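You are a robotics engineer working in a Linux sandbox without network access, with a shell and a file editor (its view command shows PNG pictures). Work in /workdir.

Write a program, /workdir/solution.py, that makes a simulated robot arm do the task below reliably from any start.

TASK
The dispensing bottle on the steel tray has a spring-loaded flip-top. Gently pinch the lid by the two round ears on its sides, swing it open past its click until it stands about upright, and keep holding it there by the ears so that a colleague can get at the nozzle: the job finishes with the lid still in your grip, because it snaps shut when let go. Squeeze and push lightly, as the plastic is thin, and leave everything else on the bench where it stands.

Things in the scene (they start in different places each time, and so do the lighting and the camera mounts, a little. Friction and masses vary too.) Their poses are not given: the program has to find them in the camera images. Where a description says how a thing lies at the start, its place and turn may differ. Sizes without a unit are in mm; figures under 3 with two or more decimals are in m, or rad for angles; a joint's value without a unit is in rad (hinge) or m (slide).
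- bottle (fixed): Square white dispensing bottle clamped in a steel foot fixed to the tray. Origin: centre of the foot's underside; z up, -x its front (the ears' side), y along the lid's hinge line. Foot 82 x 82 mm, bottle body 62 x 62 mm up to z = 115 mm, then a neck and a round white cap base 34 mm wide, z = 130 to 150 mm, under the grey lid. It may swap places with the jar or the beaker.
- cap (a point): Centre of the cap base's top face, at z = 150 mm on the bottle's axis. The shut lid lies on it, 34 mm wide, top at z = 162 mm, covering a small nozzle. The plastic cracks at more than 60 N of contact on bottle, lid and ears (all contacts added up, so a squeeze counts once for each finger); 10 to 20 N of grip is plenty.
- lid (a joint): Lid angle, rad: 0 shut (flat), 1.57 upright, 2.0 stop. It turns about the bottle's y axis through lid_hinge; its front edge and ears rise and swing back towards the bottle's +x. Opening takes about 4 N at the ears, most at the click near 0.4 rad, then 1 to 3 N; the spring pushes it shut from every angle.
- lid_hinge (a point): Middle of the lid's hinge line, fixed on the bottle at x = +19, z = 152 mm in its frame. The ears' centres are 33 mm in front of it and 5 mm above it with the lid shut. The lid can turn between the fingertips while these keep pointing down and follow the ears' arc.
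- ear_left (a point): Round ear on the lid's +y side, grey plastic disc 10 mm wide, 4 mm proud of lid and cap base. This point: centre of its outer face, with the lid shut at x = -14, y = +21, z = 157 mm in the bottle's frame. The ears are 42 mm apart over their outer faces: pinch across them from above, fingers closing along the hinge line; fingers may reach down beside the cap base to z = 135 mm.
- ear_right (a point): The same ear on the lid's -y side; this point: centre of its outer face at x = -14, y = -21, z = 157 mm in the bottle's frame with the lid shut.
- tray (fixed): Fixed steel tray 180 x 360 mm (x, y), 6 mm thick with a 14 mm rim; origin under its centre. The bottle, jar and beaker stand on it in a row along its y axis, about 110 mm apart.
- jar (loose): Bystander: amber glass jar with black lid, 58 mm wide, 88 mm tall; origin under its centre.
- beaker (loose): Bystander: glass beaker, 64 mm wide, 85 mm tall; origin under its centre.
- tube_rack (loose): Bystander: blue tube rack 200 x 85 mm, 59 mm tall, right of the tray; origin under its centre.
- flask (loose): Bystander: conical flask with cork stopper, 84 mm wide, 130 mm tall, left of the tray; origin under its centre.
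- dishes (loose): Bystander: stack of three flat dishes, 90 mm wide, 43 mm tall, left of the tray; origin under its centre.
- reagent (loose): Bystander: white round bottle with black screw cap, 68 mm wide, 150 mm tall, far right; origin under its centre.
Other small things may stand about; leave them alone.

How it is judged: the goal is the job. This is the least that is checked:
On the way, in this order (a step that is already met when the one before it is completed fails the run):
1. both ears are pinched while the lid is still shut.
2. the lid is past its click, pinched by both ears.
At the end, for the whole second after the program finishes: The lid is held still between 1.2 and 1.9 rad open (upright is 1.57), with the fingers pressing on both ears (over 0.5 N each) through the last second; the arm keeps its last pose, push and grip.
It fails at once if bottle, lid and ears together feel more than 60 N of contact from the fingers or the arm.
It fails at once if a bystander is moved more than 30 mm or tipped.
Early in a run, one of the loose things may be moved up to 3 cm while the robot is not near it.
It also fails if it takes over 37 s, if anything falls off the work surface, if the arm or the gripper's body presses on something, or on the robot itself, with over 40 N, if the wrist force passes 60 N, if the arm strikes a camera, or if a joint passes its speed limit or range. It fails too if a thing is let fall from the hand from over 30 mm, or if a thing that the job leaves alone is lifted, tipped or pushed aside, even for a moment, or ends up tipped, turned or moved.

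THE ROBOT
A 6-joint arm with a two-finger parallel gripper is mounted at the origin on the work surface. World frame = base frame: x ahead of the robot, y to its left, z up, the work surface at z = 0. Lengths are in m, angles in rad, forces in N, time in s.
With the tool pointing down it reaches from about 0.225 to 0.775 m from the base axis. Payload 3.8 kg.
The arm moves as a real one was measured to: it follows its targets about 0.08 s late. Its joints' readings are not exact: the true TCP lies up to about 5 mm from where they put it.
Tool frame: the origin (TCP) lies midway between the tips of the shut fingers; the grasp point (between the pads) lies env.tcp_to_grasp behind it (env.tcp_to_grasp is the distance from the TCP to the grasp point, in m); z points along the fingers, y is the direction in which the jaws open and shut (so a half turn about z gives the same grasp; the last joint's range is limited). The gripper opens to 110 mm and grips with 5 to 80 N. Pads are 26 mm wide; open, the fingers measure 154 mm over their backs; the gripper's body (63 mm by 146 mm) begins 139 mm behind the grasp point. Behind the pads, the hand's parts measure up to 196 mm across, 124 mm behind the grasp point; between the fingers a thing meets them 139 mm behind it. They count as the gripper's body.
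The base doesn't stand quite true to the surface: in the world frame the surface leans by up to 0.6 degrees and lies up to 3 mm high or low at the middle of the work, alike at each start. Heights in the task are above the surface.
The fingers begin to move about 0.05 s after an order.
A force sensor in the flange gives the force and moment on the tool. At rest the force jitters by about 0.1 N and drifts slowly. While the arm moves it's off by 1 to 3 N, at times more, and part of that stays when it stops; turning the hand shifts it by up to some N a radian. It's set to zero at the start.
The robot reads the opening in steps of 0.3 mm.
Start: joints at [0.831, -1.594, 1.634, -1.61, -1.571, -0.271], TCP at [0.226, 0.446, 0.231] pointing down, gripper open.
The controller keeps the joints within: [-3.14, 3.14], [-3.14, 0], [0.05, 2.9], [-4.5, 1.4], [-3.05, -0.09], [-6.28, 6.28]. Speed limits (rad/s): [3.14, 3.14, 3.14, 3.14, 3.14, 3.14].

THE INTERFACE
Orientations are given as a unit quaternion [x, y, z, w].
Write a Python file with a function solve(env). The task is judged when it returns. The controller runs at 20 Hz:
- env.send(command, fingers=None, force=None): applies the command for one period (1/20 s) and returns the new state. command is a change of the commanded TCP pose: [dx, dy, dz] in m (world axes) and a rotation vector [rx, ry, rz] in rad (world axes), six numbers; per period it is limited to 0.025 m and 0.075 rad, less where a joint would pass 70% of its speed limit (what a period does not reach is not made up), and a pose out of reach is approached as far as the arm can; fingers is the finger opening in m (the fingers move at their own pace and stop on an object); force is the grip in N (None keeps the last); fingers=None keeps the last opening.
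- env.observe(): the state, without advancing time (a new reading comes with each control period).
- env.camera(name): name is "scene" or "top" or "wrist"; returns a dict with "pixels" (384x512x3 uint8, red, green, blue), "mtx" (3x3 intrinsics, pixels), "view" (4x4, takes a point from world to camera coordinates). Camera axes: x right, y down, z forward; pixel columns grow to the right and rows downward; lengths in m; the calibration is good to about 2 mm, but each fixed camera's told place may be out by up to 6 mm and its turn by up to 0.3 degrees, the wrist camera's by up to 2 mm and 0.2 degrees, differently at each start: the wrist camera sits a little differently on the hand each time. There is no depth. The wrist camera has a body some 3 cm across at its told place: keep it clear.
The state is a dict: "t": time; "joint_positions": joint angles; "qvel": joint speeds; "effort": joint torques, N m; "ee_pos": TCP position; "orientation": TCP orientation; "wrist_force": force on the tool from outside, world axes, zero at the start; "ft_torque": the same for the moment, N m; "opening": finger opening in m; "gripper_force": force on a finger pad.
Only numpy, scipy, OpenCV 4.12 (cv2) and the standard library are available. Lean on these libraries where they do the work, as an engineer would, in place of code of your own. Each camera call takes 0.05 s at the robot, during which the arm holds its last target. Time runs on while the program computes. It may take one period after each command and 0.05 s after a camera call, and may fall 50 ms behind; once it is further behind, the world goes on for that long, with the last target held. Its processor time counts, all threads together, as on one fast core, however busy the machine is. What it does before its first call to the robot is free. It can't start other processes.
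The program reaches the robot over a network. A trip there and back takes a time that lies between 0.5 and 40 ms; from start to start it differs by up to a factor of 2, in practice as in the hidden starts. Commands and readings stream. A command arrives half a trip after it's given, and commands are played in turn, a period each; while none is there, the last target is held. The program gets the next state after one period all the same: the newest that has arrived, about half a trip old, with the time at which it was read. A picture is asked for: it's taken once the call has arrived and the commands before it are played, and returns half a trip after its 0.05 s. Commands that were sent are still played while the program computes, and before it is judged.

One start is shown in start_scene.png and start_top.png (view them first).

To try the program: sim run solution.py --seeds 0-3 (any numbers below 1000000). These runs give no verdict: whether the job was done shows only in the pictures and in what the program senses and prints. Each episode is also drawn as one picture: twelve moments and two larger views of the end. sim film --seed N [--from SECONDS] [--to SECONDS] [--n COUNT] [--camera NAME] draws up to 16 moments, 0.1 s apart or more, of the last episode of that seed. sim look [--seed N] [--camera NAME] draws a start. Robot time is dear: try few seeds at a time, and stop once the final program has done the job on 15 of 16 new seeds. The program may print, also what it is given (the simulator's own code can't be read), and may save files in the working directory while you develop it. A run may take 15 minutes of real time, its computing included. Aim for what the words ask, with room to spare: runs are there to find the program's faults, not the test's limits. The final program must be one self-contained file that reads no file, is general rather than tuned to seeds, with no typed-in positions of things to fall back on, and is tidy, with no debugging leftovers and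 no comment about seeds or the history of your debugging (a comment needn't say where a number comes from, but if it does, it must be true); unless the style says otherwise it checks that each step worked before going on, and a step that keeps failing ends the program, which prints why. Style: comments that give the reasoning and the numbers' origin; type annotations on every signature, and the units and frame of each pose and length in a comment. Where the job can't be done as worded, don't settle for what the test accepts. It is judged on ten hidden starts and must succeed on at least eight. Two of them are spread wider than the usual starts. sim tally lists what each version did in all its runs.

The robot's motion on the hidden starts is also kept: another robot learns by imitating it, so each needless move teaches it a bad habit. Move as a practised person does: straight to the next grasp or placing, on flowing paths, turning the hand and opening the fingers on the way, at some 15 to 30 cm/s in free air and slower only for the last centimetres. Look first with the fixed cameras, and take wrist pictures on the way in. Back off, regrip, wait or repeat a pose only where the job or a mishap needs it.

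View /workdir/start_scene.png

View /workdir/start_top.png

```bash
cd /workdir; ls -la; sim --help; python3 -c "import cv2,scipy,numpy,sys;print(cv2.__version__,scipy.__version__,numpy.__version__,sys.version)"; nproc
```

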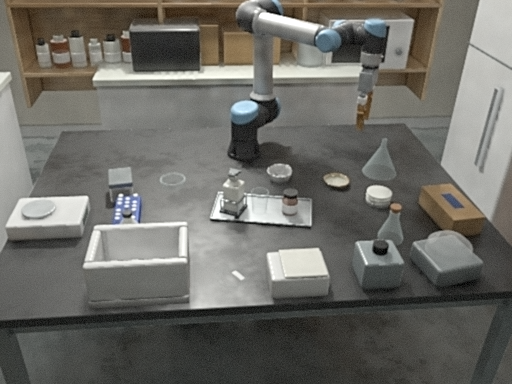

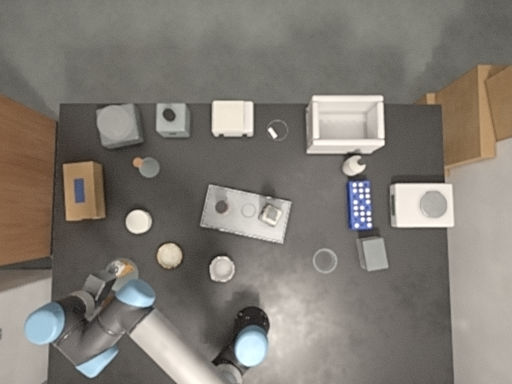

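```text
total 564
drwxr-xr-x  3 agent agent   4096 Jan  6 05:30 .
drwxr-xr-x 23 root  root    4096 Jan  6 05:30 ..
drwxr-xr-x  2 agent agent   4096 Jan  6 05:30 pics
-rw-r--r--  1 agent agent 296224 Jan  1  1970 start_scene.png
-rw-r--r--  1 agent agent 262753 Jan  1  1970 start_top.png
usage: sim [-h] {run,look,film,tally} ...

positional arguments:
  {run,look,film,tally}

options:
  -h, --help            show this help message and exit
4.12.0 1.16.1 2.3.5 3.13.15 (main, Aug  5 2026, 12:25:43) [GCC 15.3.0]
4
```

```bash
cd /workdir; for c in run look film tally; do sim $c --help; done; ls pics; sim look --seed 1 --camera wrist
```

```text
usage: sim run [-h] [--seeds SEEDS] [--film] program

positional arguments:
  program

options:
  -h, --help     show this help message and exit
  --seeds SEEDS
  --film
usage: sim look [-h] [--seed SEED] [--camera CAMERA]

options:
  -h, --help       show this help message and exit
  --seed SEED
  --camera CAMERA
usage: sim film [-h] [--seed SEED] [--from START] [--to STOP] [--n N]
                [--camera CAMERA]

options:
  -h, --help       show this help message and exit
  --seed SEED
  --from START
  --to STOP
  --n N
  --camera CAMERA
usage: sim tally [-h] [program]

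positional arguments:
  program

options:
  -h, --help  show this help message and exit
picture: /workdir/pics/look_1.png
```

```bash
cd /workdir; cp pics/look_1.png pics/w1.png; for s in 1 2 3 4 5 6 7 8; do sim look --seed $s --camera top; cp pics/look_$s.png pics/top_$s.png; sim look --seed $s --camera scene; cp pics/look_$s.png pics/scene_$s.png; done; python3 -c "
import cv2
print(cv2.imread('pics/top_1.png').shape)"
```

View /workdir/pics/w1.png

```text
picture: /workdir/pics/look_2.png
picture: /workdir/pics/look_3.png
picture: /workdir/pics/look_4.png
picture: /workdir/pics/look_5.png
picture: /workdir/pics/look_6.png
picture: /workdir/pics/look_7.png
picture: /workdir/pics/look_8.png
picture: /workdir/pics/look_9.png
picture: /workdir/pics/look_10.png
picture: /workdir/pics/look_11.png
picture: /workdir/pics/look_12.png
picture: /workdir/pics/look_13.png
picture: /workdir/pics/look_14.png
picture: /workdir/pics/look_15.png
picture: /workdir/pics/look_16.png
picture: /workdir/pics/look_17.png
(384, 512, 3)
```

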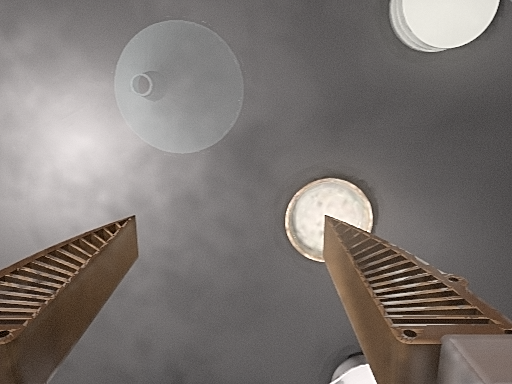

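```bash
cd /workdir; rm pics/top_* pics/scene_*; python3 -c "
import cv2,numpy as np
T=[cv2.resize(cv2.imread(f'pics/look_{2*s}.png')[140:290,160:340],None,fx=2.6,fy=2.6,interpolation=cv2.INTER_CUBIC) for s in range(1,9)]
S=[cv2.resize(cv2.imread(f'pics/look_{2*s+1}.png')[130:280,170:350],None,fx=2.6,fy=2.6,interpolation=cv2.INTER_CUBIC) for s in range(1,9)]
cv2.imwrite('pics/mt.png',np.vstack([np.hstack(T[:4]),np.hstack(T[4:])]))
cv2.imwrite('pics/ms.png',np.vstack([np.hstack(S[:4]),np.hstack(S[4:])]))
"
```

View /workdir/pics/mt.png

View /workdir/pics/ms.png

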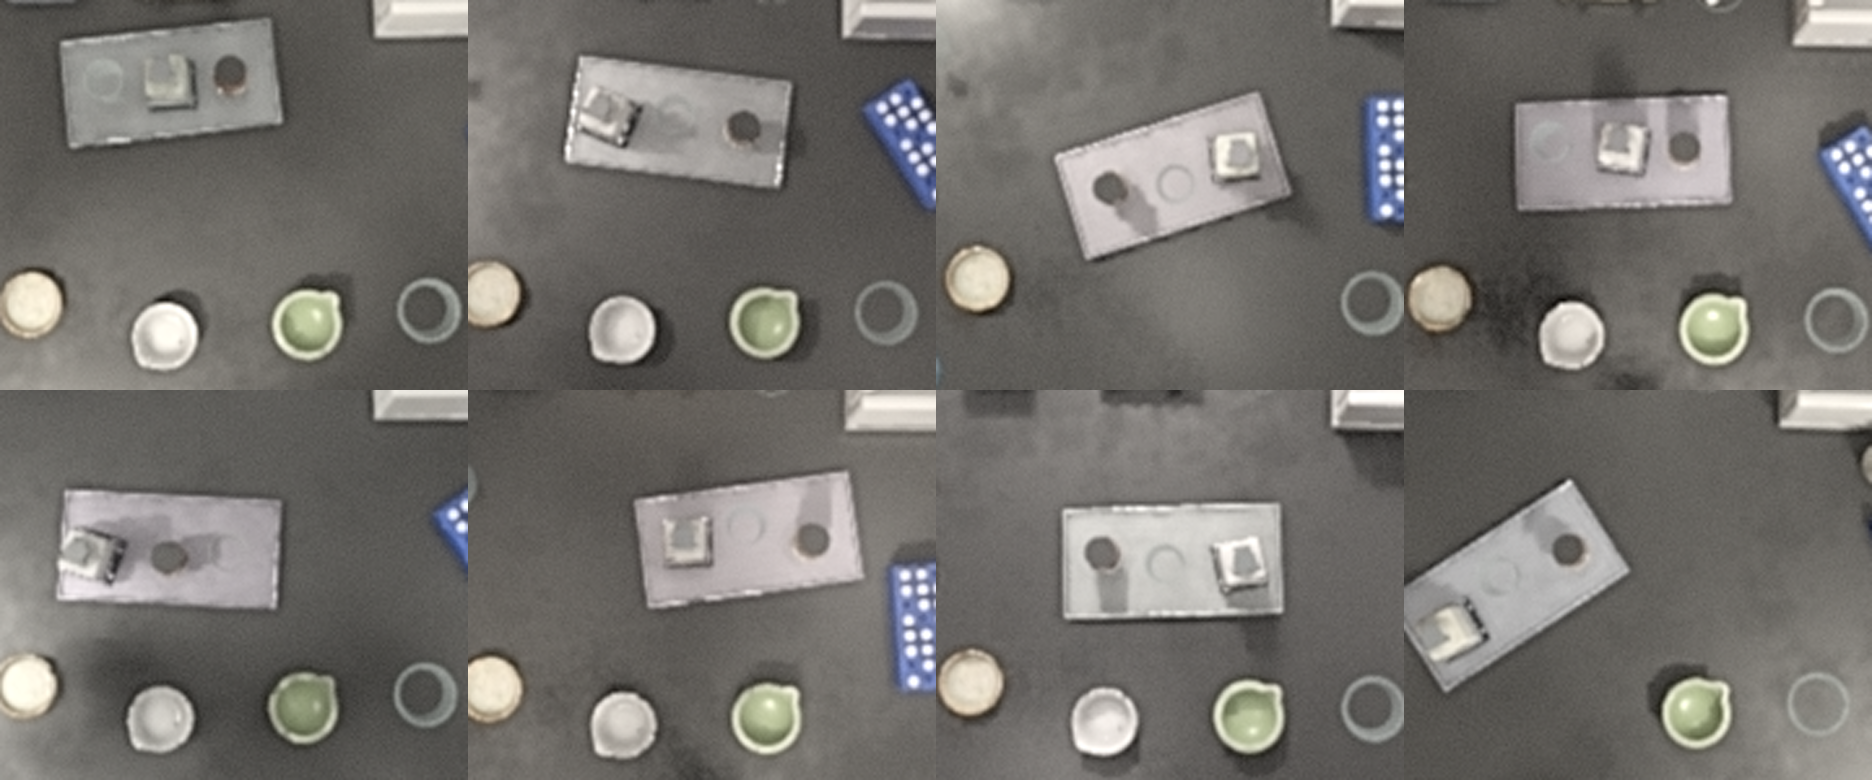

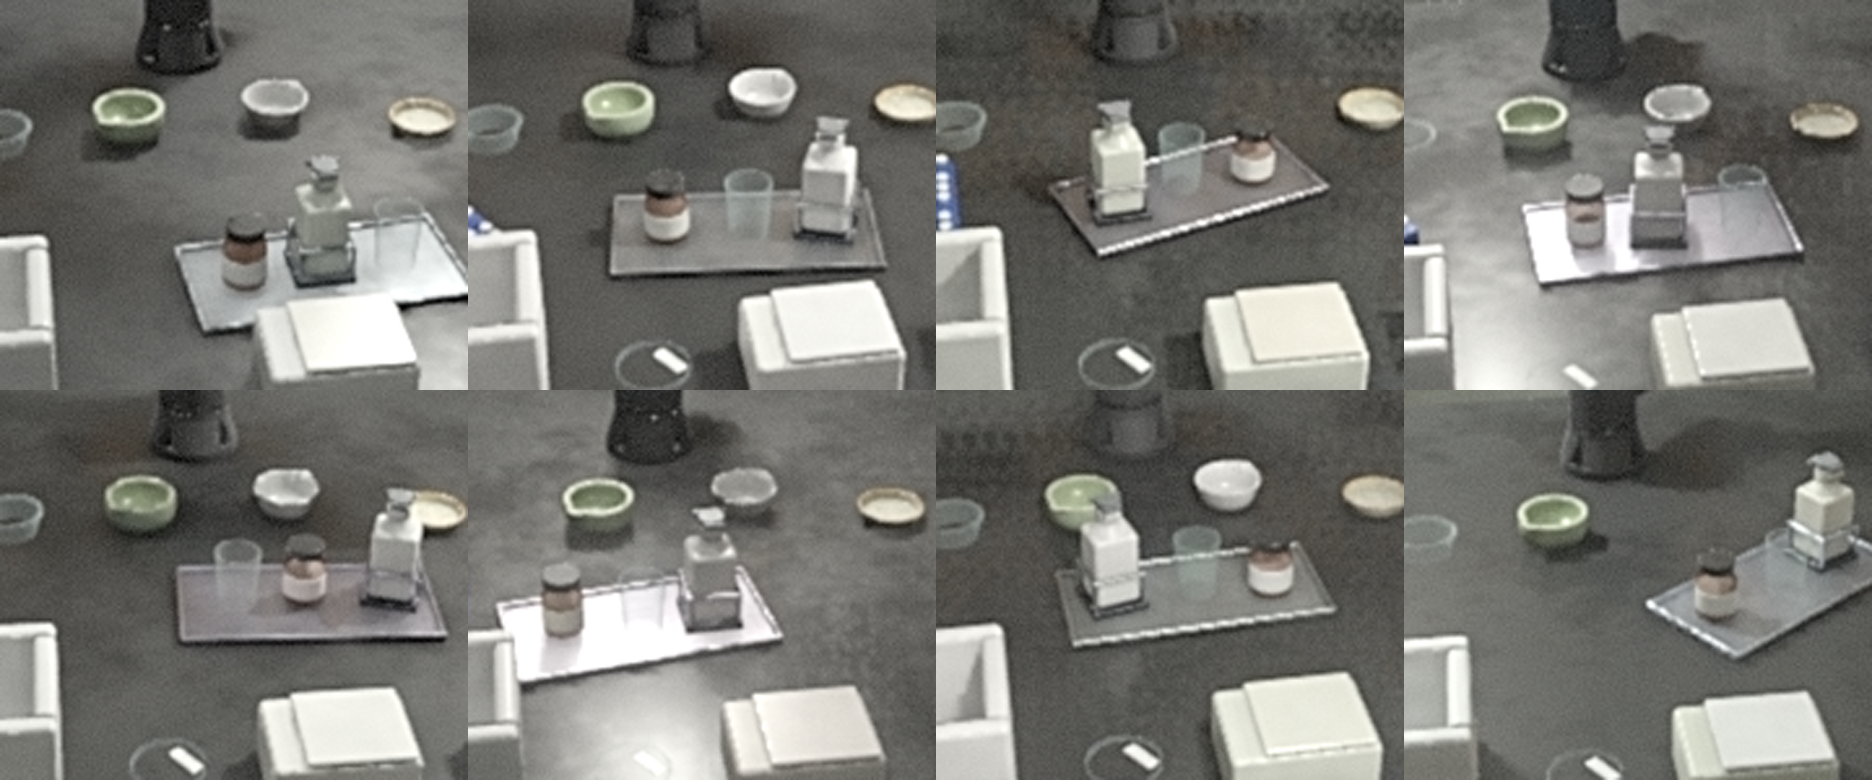

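```bash
cd /workdir; mkdir -p data; cat > grab.py <<'E'
import pickle,time,os,numpy as np
def solve(env):
    d={n:env.camera(n) for n in ("top","scene","wrist")}
    d['s']=env.observe(); d['g']=env.tcp_to_grasp
    k=len([f for f in os.listdir('/workdir/data') if f.startswith('g')])
    pickle.dump(d,open(f'/workdir/data/g{time.time_ns()}.pkl','wb'))
    np.set_printoptions(precision=4,suppress=True)
    print(d['s'],d['g'],[a for a in dir(env) if a[0]!='_'])
    for n in ("top","scene","wrist"): print(n,d[n]['mtx'],np.linalg.inv(d[n]['view']))
E
sim run grab.py --seeds 1-2; ls data
```

```text
seed 1: ran (1.5 s)
  peaks (forces smoothed over 0.04 s; joint_speed as a share of its limit): {'wrist_N': 0.02, 'joint_speed': 0.0}
  printed:
    {'t': 0.1917, 'joint_positions': array([ 0.8307, -1.5943,  1.6338, -1.6103, -1.5708, -0.2713]), 'qvel': array([ 0.0002,  0.0003, -0.    , -0.0001, -0.0004,  0.0003]), 'effort': array([ -0.1305, -23.2221, -24.5963,  -2.8343,  -0.0189,  -0.0027]), 'ee_pos': array([0.2259, 0.4461, 0.2311]), 'orientation': array([-0.5235,  0.852 ,  0.    ,  0.    ]), 'wrist_force': array([ 0.0318, -0.0088, -0.0508]), 'ft_torque': array([-0.0034, -0.0022,  0.0028]), 'gripper_force': 0.0, 'opening': 0.11046600000000001} 0.0189 ['IKError', 'camera', 'observe', 'send', 'tcp_to_grasp']
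    top [[290.3828   0.     257.6789]
     [  0.     290.3828 195.8227]
     [  0.       0.       1.    ]] [[-0.0201 -0.9962  0.085   0.4315]
     [-0.9998  0.0195 -0.0075 -0.0095]
     [ 0.0058 -0.0851 -0.9964  1.2778]
     [ 0.      0.      0.      1.    ]]
    scene [[515.5989   0.     252.6291]
     [  0.     515.5989 190.685 ]
     [  0.       0.       1.    ]] [[ 0.1374  0.51   -0.8491  2.0477]
     [ 0.9905 -0.071   0.1177 -0.2195]
     [-0.0003 -0.8572 -0.515   1.0306]
     [ 0.      0.      0.      1.    ]]
    wrist [[394.5651   0.     254.0001]
     [  0.     394.5651 192.4143]
     [  0.       0.       1.    ]] [[ 0.8918 -0.4386 -0.111   0.273 ]
     [-0.4524 -0.8652 -0.2161  0.5116]
     [-0.0013  0.2429 -0.97    0.4518]
     [ 0.      0.      0.      1.    ]]
seed 2: ran (1.51 s)
  peaks (forces smoothed over 0.04 s; joint_speed as a share of its limit): {'wrist_N': 0.02, 'joint_speed': 0.0}
  printed:
    {'t': 0.2, 'joint_positions': array([ 0.8307, -1.5943,  1.6338, -1.6103, -1.5708, -0.2713]), 'qvel': array([-0.001 ,  0.0002,  0.0001,  0.0002, -0.0002,  0.0004]), 'effort': array([ -0.1345, -23.2087, -24.5925,  -2.8395,  -0.0037,  -0.0079]), 'ee_pos': array([0.2259, 0.4461, 0.2311]), 'orientation': array([-0.5235,  0.852 ,  0.    ,  0.    ]), 'wrist_force': array([-0.1378, -0.1795, -0.2762]), 'ft_torque': array([-0.0051,  0.0127,  0.0232]), 'gripper_force': 0.0, 'opening': 0.11046600000000001} 0.0189 ['IKError', 'camera', 'observe', 'send', 'tcp_to_grasp']
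    top [[290.3828   0.     257.6789]
     [  0.     290.3828 195.8227]
     [  0.       0.       1.    ]] [[ 0.0148 -0.9966  0.0805  0.4429]
     [-0.9993 -0.0174 -0.0328  0.0075]
     [ 0.0341 -0.08   -0.9962  1.2829]
     [ 0.      0.      0.      1.    ]]
    scene [[515.5989   0.     252.6291]
     [  0.     515.5989 190.685 ]
     [  0.       0.       1.    ]] [[ 0.1228  0.518  -0.8465  2.0643]
     [ 0.992  -0.0885  0.0897 -0.1917]
     [-0.0285 -0.8508 -0.5248  1.0544]
     [ 0.      0.      0.      1.    ]]
    wrist [[394.5651   0.     254.0001]
     [  0.     394.5651 192.4143]
     [  0.       0.       1.    ]] [[ 0.8918 -0.4386 -0.111   0.273 ]
     [-0.4524 -0.8652 -0.2161  0.5116]
     [-0.0013  0.2429 -0.97    0.4518]
     [ 0.      0.      0.      1.    ]]
2 run
g1799213542411685317.pkl
g1799213542686407191.pkl
```

```bash
cd /workdir; cat > survey.py <<'E'
import pickle,time,os,numpy as np
from scipy.spatial.transform import Rotation as R
def back(c,u,v,z):
    T=np.linalg.inv(c['view']); d=T[:3,:3]@np.linalg.solve(c['mtx'],[u,v,1]); return T[:3,3]+d*(z-T[2,3])/d[2]
def solve(env):
    d={n:env.camera(n) for n in ("top","scene")}
    s=env.observe()
    p=s['ee_pos'].copy(); r=R.from_quat(s['orientation'])
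    lid=back(d['top'],210,180.4,0.168); print(lid)
    def go(q,rq,n,f=None):
        nonlocal p,r
        dp=q-p; dr=(rq*r.inv()).as_rotvec(); a=0
        for i in range(1,n+1):
            t=i/n; b=t*t*(3-2*t)
            env.send(np.r_[dp*(b-a),dr*(b-a)],fingers=f); a=b
        p=q;r=rq
        for i in range(6): env.send(np.zeros(6))
    def down(y): return R.from_euler('z',y)*R.from_quat([0,1,0,0])
    d['w']=[]
    def snap():
        c=env.camera('wrist'); c['s']=env.observe(); d['w'].append(c); print(c['s']['ee_pos']-p,c['s']['opening'],c['s']['wrist_force'])
    for off,y,f in [((0,0,.12),-.3,.07),((0,0,.06),-.3,.07),((0,0,.025),-.3,.07),((0,0,.025),-.3,.0),((0,0,.025),-.3,.042),((-.08,0,.025),-.3,.09),((0.0,0,.025),1.27,.11),((0,0,.025),2.84,.11),((-.06,0,.025),2.84,.11)]:
        go(lid+off,down(y),45 if y>0 or off[2]>.1 else 16,f); snap()
    pickle.dump(d,open('/workdir/data/survey.pkl','wb'))
E
sim run survey.py --seeds 2; python3 -c "
import pickle,cv2,numpy as np
d=pickle.load(open('data/survey.pkl','rb'))
I=[c['pixels'][...,::-1] for c in d['w']]
cv2.imwrite('pics/sv.png',np.vstack([np.hstack(I[i:i+3]) for i in (0,3,6)]))"
```

View /workdir/pics/sv.png

```text
seed 2: ran (17.77 s)
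  peaks (forces smoothed over 0.04 s; joint_speed as a share of its limit): {'wrist_N': 0.9, 'joint_speed': 0.33}
  printed:
    [0.58938118 0.15526494 0.168     ]
    [6.73737167e-06 8.83729622e-07 1.40068543e-05] 0.070074 [-1.61979798 -0.43981205 -0.57032813]
    [-3.39158052e-06  8.71614950e-06  5.06068438e-06] 0.070074 [-1.44421998 -0.80615479  0.84643816]
    [-3.50545712e-06  7.65508097e-06  1.06366844e-05] 0.070074 [-1.08779772 -0.69218258  0.44718186]
    [-2.12911636e-06  5.65037303e-07  5.95798267e-06] 0.000306 [-0.92632565 -0.83963111  0.49930531]
    [-1.64222842e-06  5.82537744e-07  1.06366844e-05] 0.041922 [-1.14811412 -0.87372668  0.45750442]
    [-5.32760266e-06  1.08369983e-05  2.43529735e-05] 0.089964 [-0.78566142 -1.0520949  -0.08425579]
    [-4.16616358e-06  1.54882404e-06  9.43661469e-06] 0.10985400000000001 [ 0.03752305 -0.45805226 -0.24110306]
    [-7.29895150e-07  8.81181970e-06  1.04550886e-06] 0.10985400000000001 [-1.1558048   1.86983189 -0.15429919]
    [4.85008241e-06 8.16537017e-06 5.83347744e-06] 0.10985400000000001 [-0.28795292  1.46464505  0.12777012]
seed 2 drawn, picture: /workdir/pics/film_3_2.png
1 run
```

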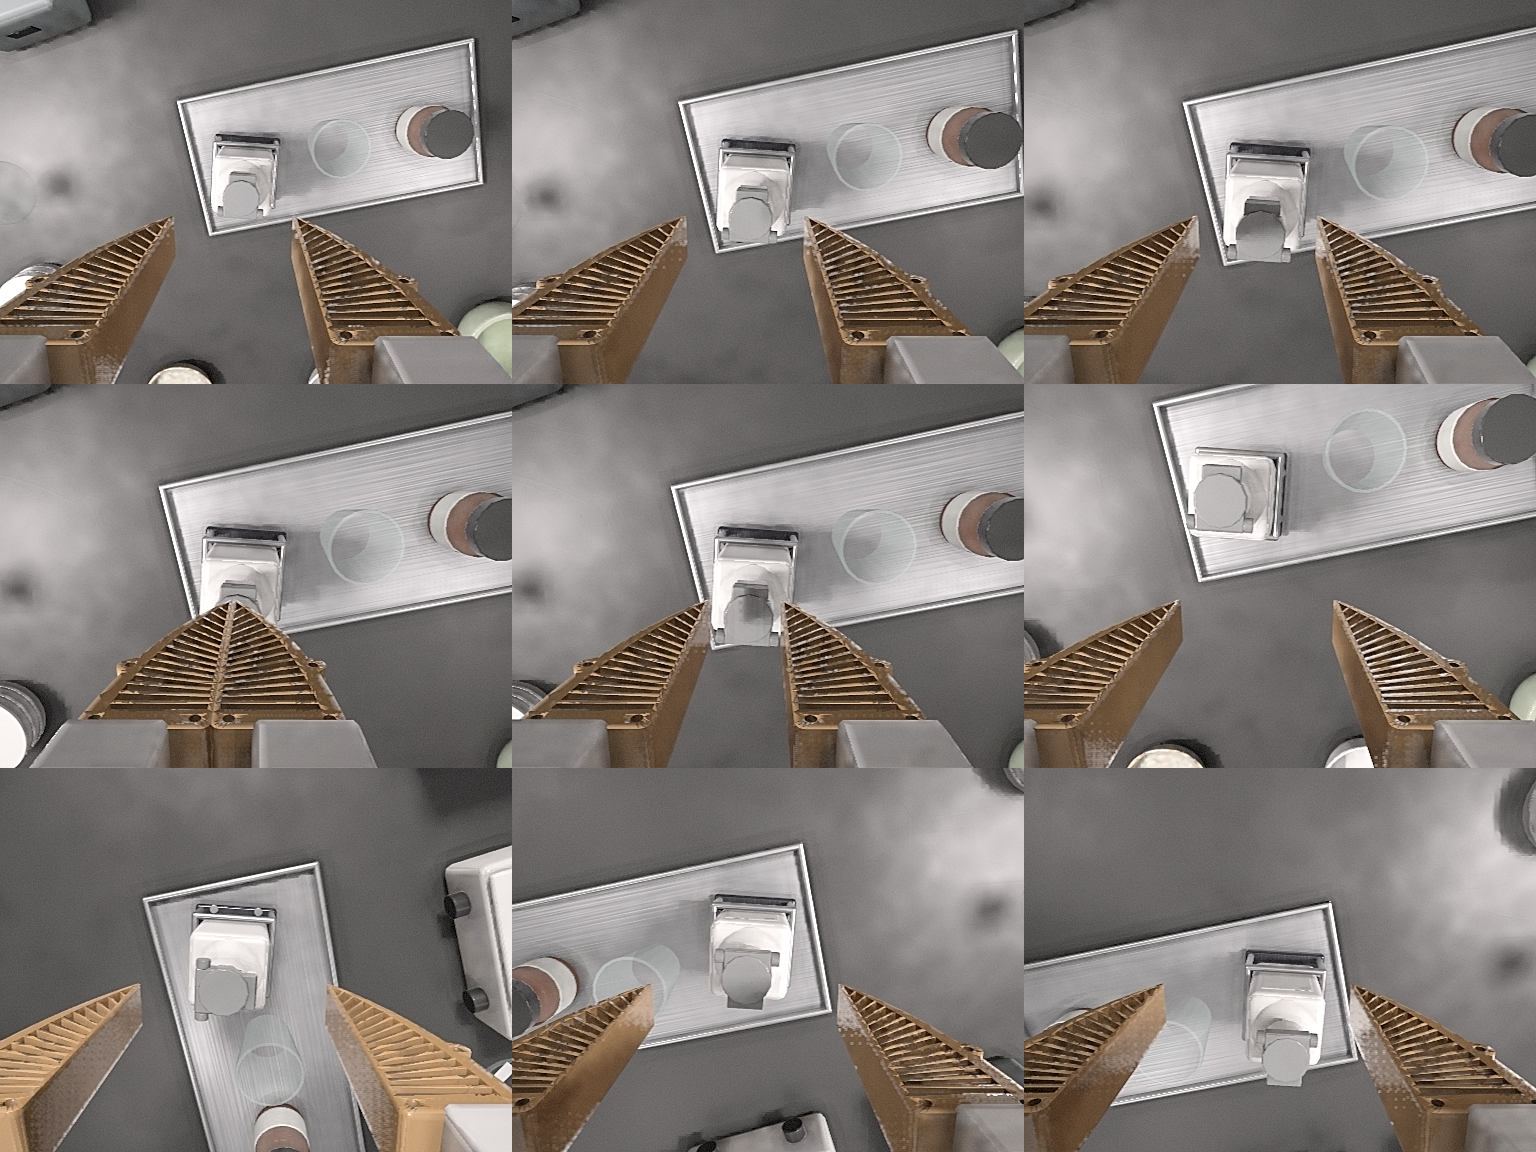

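```bash
cd /workdir; python3 -c "
import pickle,cv2,numpy as np
d=pickle.load(open('data/survey.pkl','rb'))
I=[]
for i in (1,2,5,6,7,8):
    c=d['w'][i]; p=c['mtx']@(c['view']@[.589,.155,.14,1])[:3]; u,v=(p[:2]/p[2]).astype(int)
    I.append(cv2.resize(c['pixels'][v-75:v+65,u-65:u+65,::-1],None,fx=5,fy=5,interpolation=cv2.INTER_CUBIC))
cv2.imwrite('pics/sv.png',np.vstack([np.hstack(I[i:i+3]) for i in (0,3)]))"
```

View /workdir/pics/sv.png

View /workdir/pics/film_3_2.png

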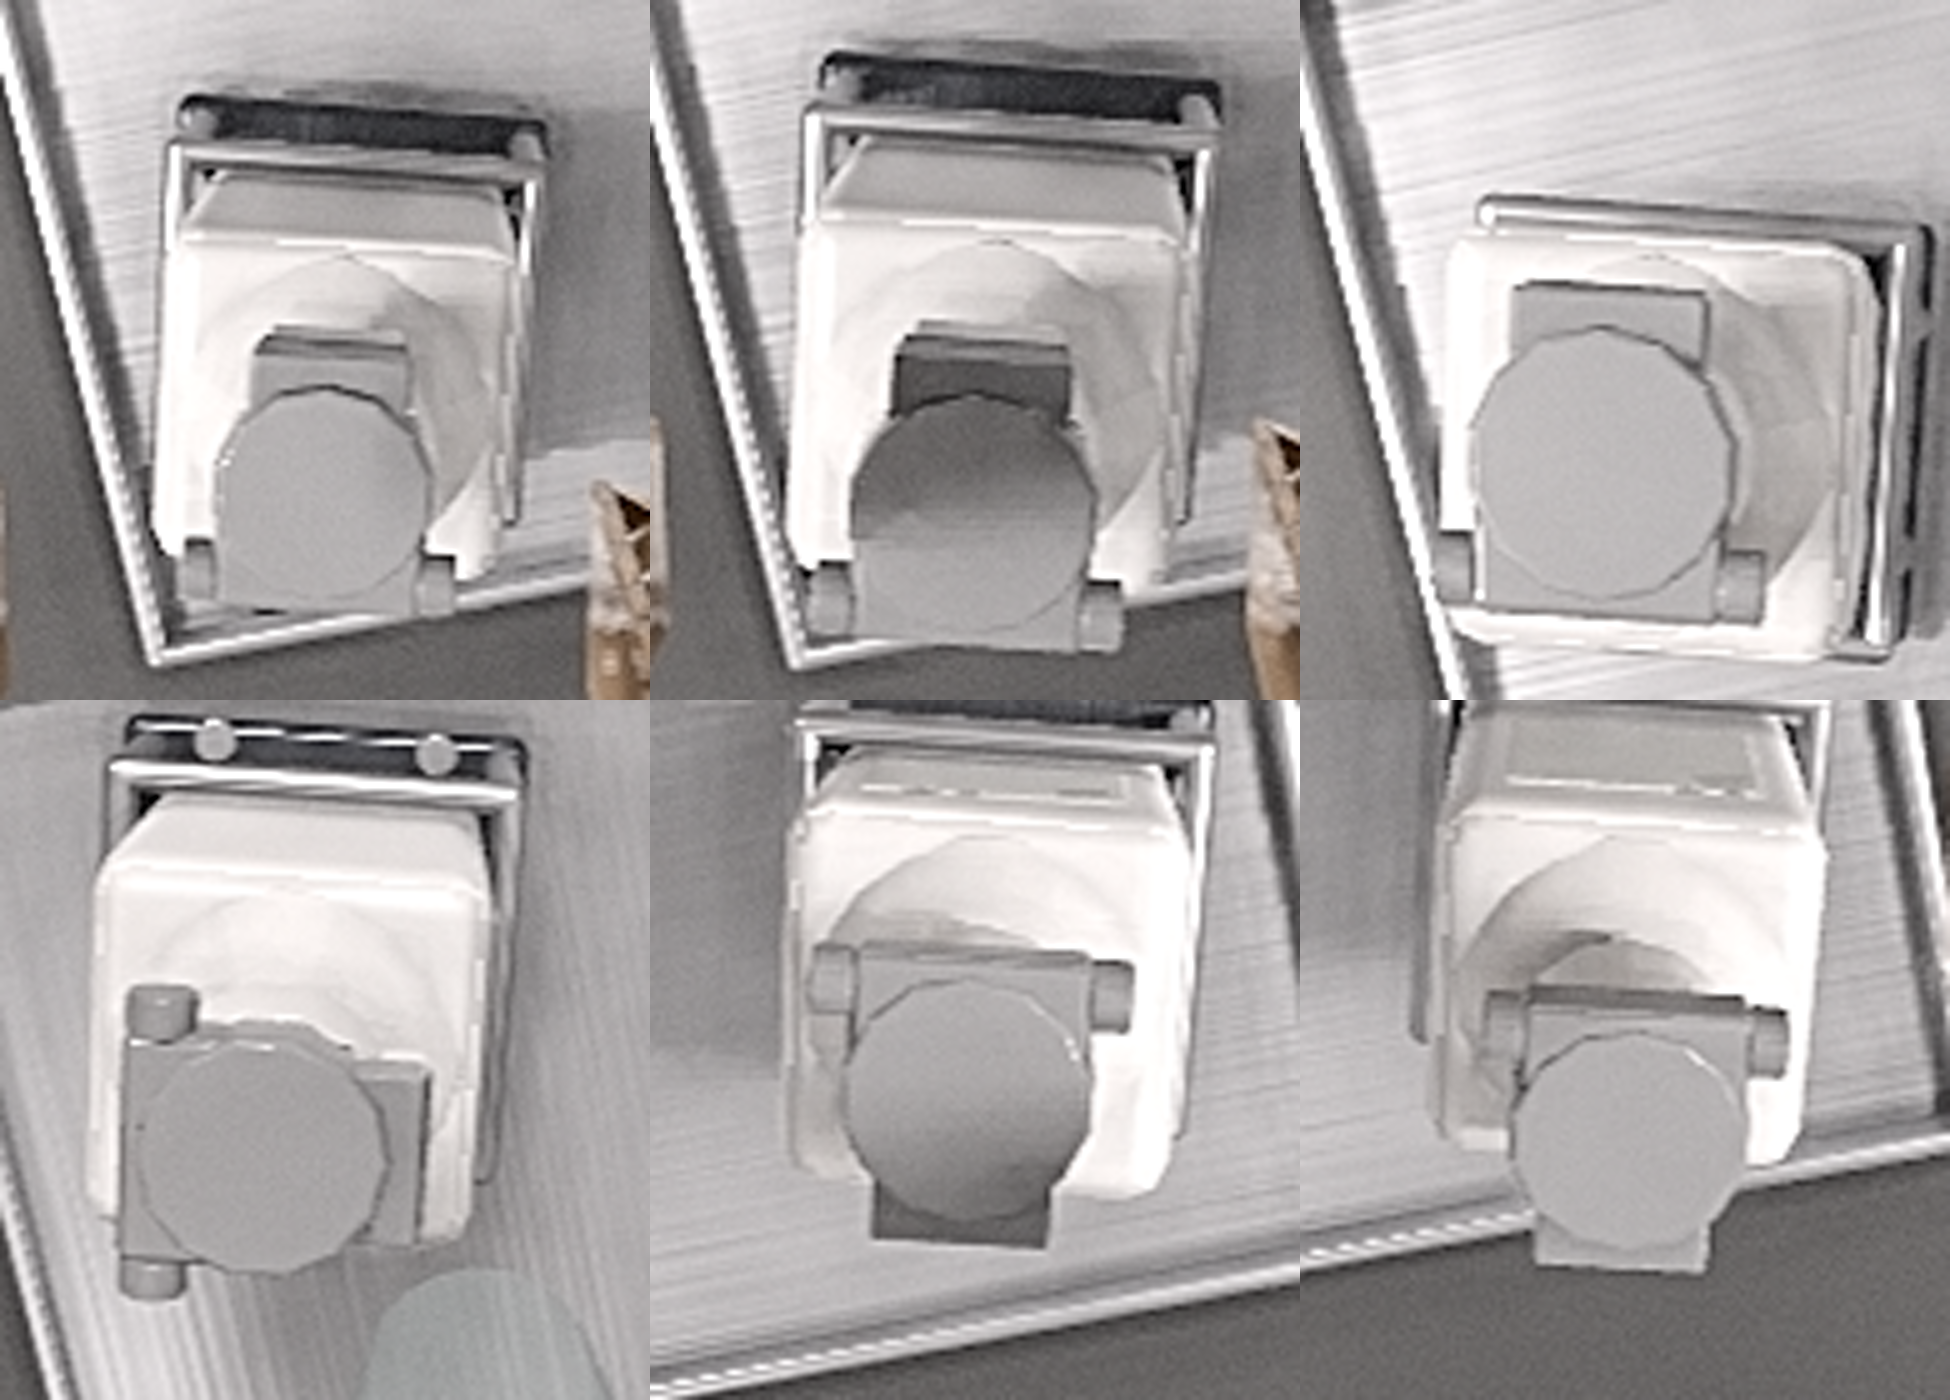

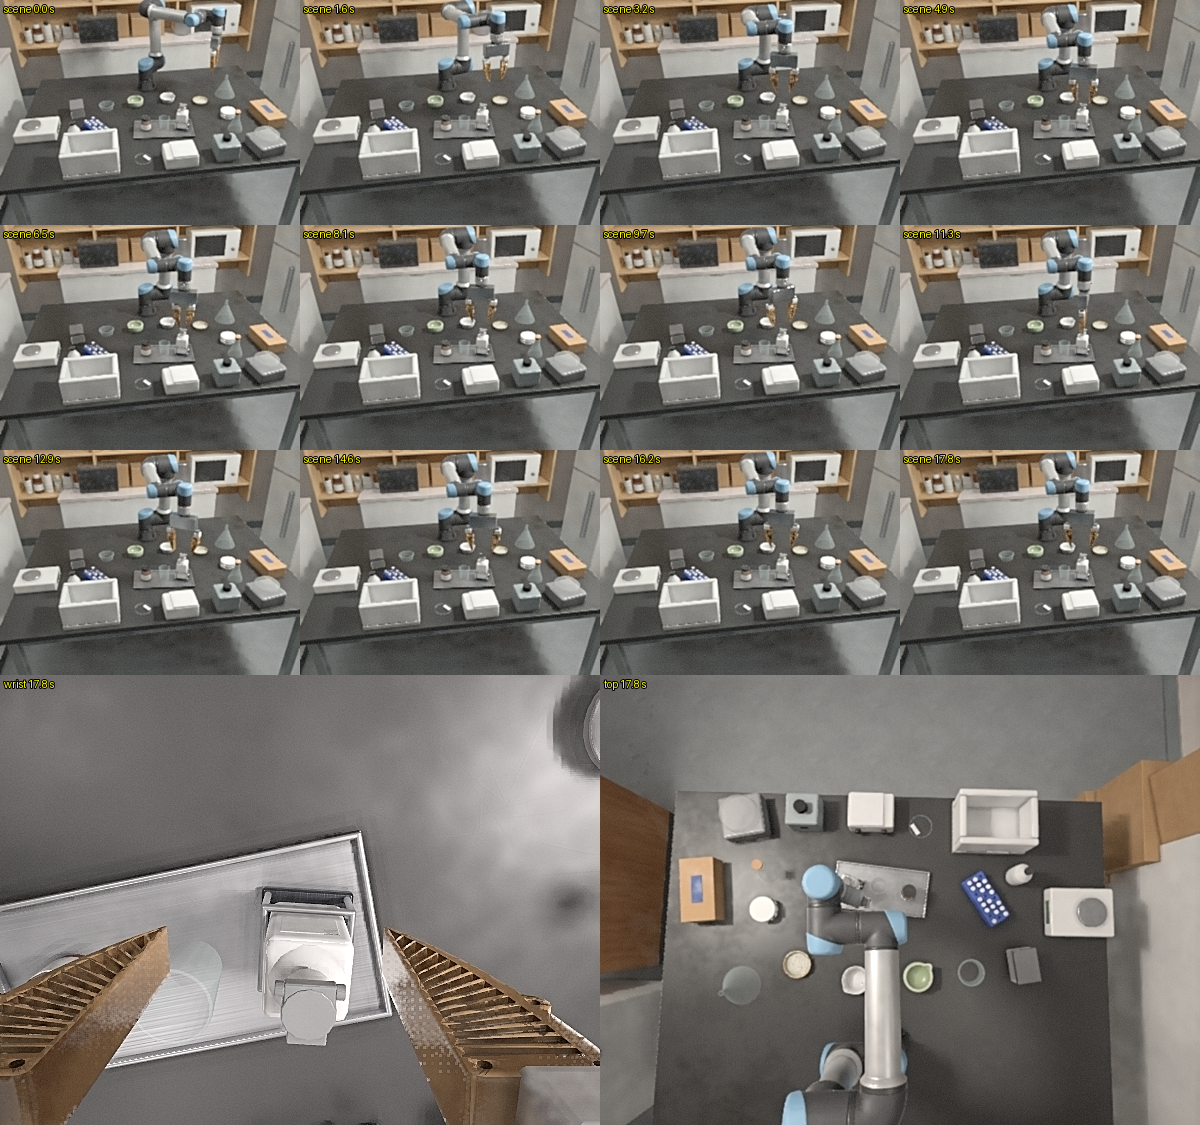

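```bash
cd /workdir; cat > m1.py <<'E'
import pickle,cv2,numpy as np
from scipy.optimize import least_squares
np.set_printoptions(precision=4,suppress=True)
d=pickle.load(open('data/survey.pkl','rb'))
idx=(1,2,5,6,7,8)
def proj(c,P):
    p=(P@c['view'][:3,:3].T+c['view'][:3,3])@c['mtx'].T; return p[...,:2]/p[...,2:]
def px(k,X,Y):
    c=d['w'][idx[k]]; u,v=proj(c,np.array([.589,.155,.14])).astype(int)
    X-=650*(k%3);Y-=700*(k//3)
    return np.array([u-65+(X+.5)/5-.5,v-75+(Y+.5)/5-.5])
def tri(obs):
    f=lambda P:np.concatenate([proj(d['w'][idx[k]],P)-px(k,X,Y) for k,X,Y in obs])
    r=least_squares(f,[.589,.155,.16]); return r.x,np.abs(r.fun).max()
C=[(0,323,495),(1,974,510),(2,1603,462),(3,262,1160),(4,968,1099),(5,1628,1142)]
print(tri(C),tri(C[:3]),tri(C[4:]))
c0=tri(C[:3])[0]; c1=tri(C[4:])[0]
yaw=-.3-.035
Rz=np.array([[np.cos(yaw),-np.sin(yaw),0],[np.sin(yaw),np.cos(yaw),0],[0,0,1]])
def loc(o,c): 
    P,e=tri(o); return 1000*((P-c)@Rz)+[0,0,162],e
print('tab',loc([(0,254,358),(1,895,360),(2,1514,287)],c0),loc([(0,407,364),(1,1070,366),(2,1709,294)],c0))
print('tab',loc([(4,871,1238),(5,1535,1263)],c1),loc([(4,1047,1246),(5,1706,1272)],c1))
print('bar',loc([(4,858,950),(5,1530,1004)],c1),loc([(4,1090,961),(5,1750,1013)],c1))
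print('foot',loc([(0,180,93),(1,822,50)],c0))
I=[]
for k in range(6):
    c=d['w'][idx[k]]; cc=c0 if k<3 else c1 if k>3 else tri(C)[0]
    g=np.arange(-300,300)*1e-3/8
    Y,X=np.meshgrid(-g,-g)
    P=np.stack([X,Y,0*X-.002],-1)@Rz.T+cc
    uv=proj(c,P).astype(np.float32)
    im=cv2.remap(c['pixels'][...,::-1].copy(),uv[...,0],uv[...,1],cv2.INTER_CUBIC)
    for a in range(-7,8):
        for b in range(-7,8): cv2.circle(im,(300+40*a,300+40*b),1 if a and b else 2,(0,0,255),-1)
    I.append(im)
cv2.imwrite('pics/sv.png',np.vstack([np.hstack(I[i:i+3]) for i in (0,3)]))
E
python3 m1.py
```

View /workdir/pics/sv.png

```text
(array([0.5812, 0.1569, 0.1743]), np.float64(2.264480134127126)) (array([0.5797, 0.1579, 0.1683]), np.float64(0.7118654871562455)) (array([0.5835, 0.1562, 0.1692]), np.float64(0.115094119837579))
tab (array([ 20.292 ,  10.6668, 161.7806]), np.float64(0.3147247040671175)) (array([ 20.1376, -12.1817, 161.0316]), np.float64(0.785886844712536))
tab (array([ 20.279 , -12.4117, 159.8426]), np.float64(0.15182944341182747)) (array([ 19.858 ,  11.186 , 161.6558]), np.float64(0.47398409440108935))
bar (array([-19.0201, -14.2251, 160.4101]), np.float64(0.3723270885148793)) (array([-18.4415,  15.4836, 159.8633]), np.float64(0.4305291728553584))
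foot (array([ 37.0506,  42.6307, -27.2728]), np.float64(0.04385606784188667))
```

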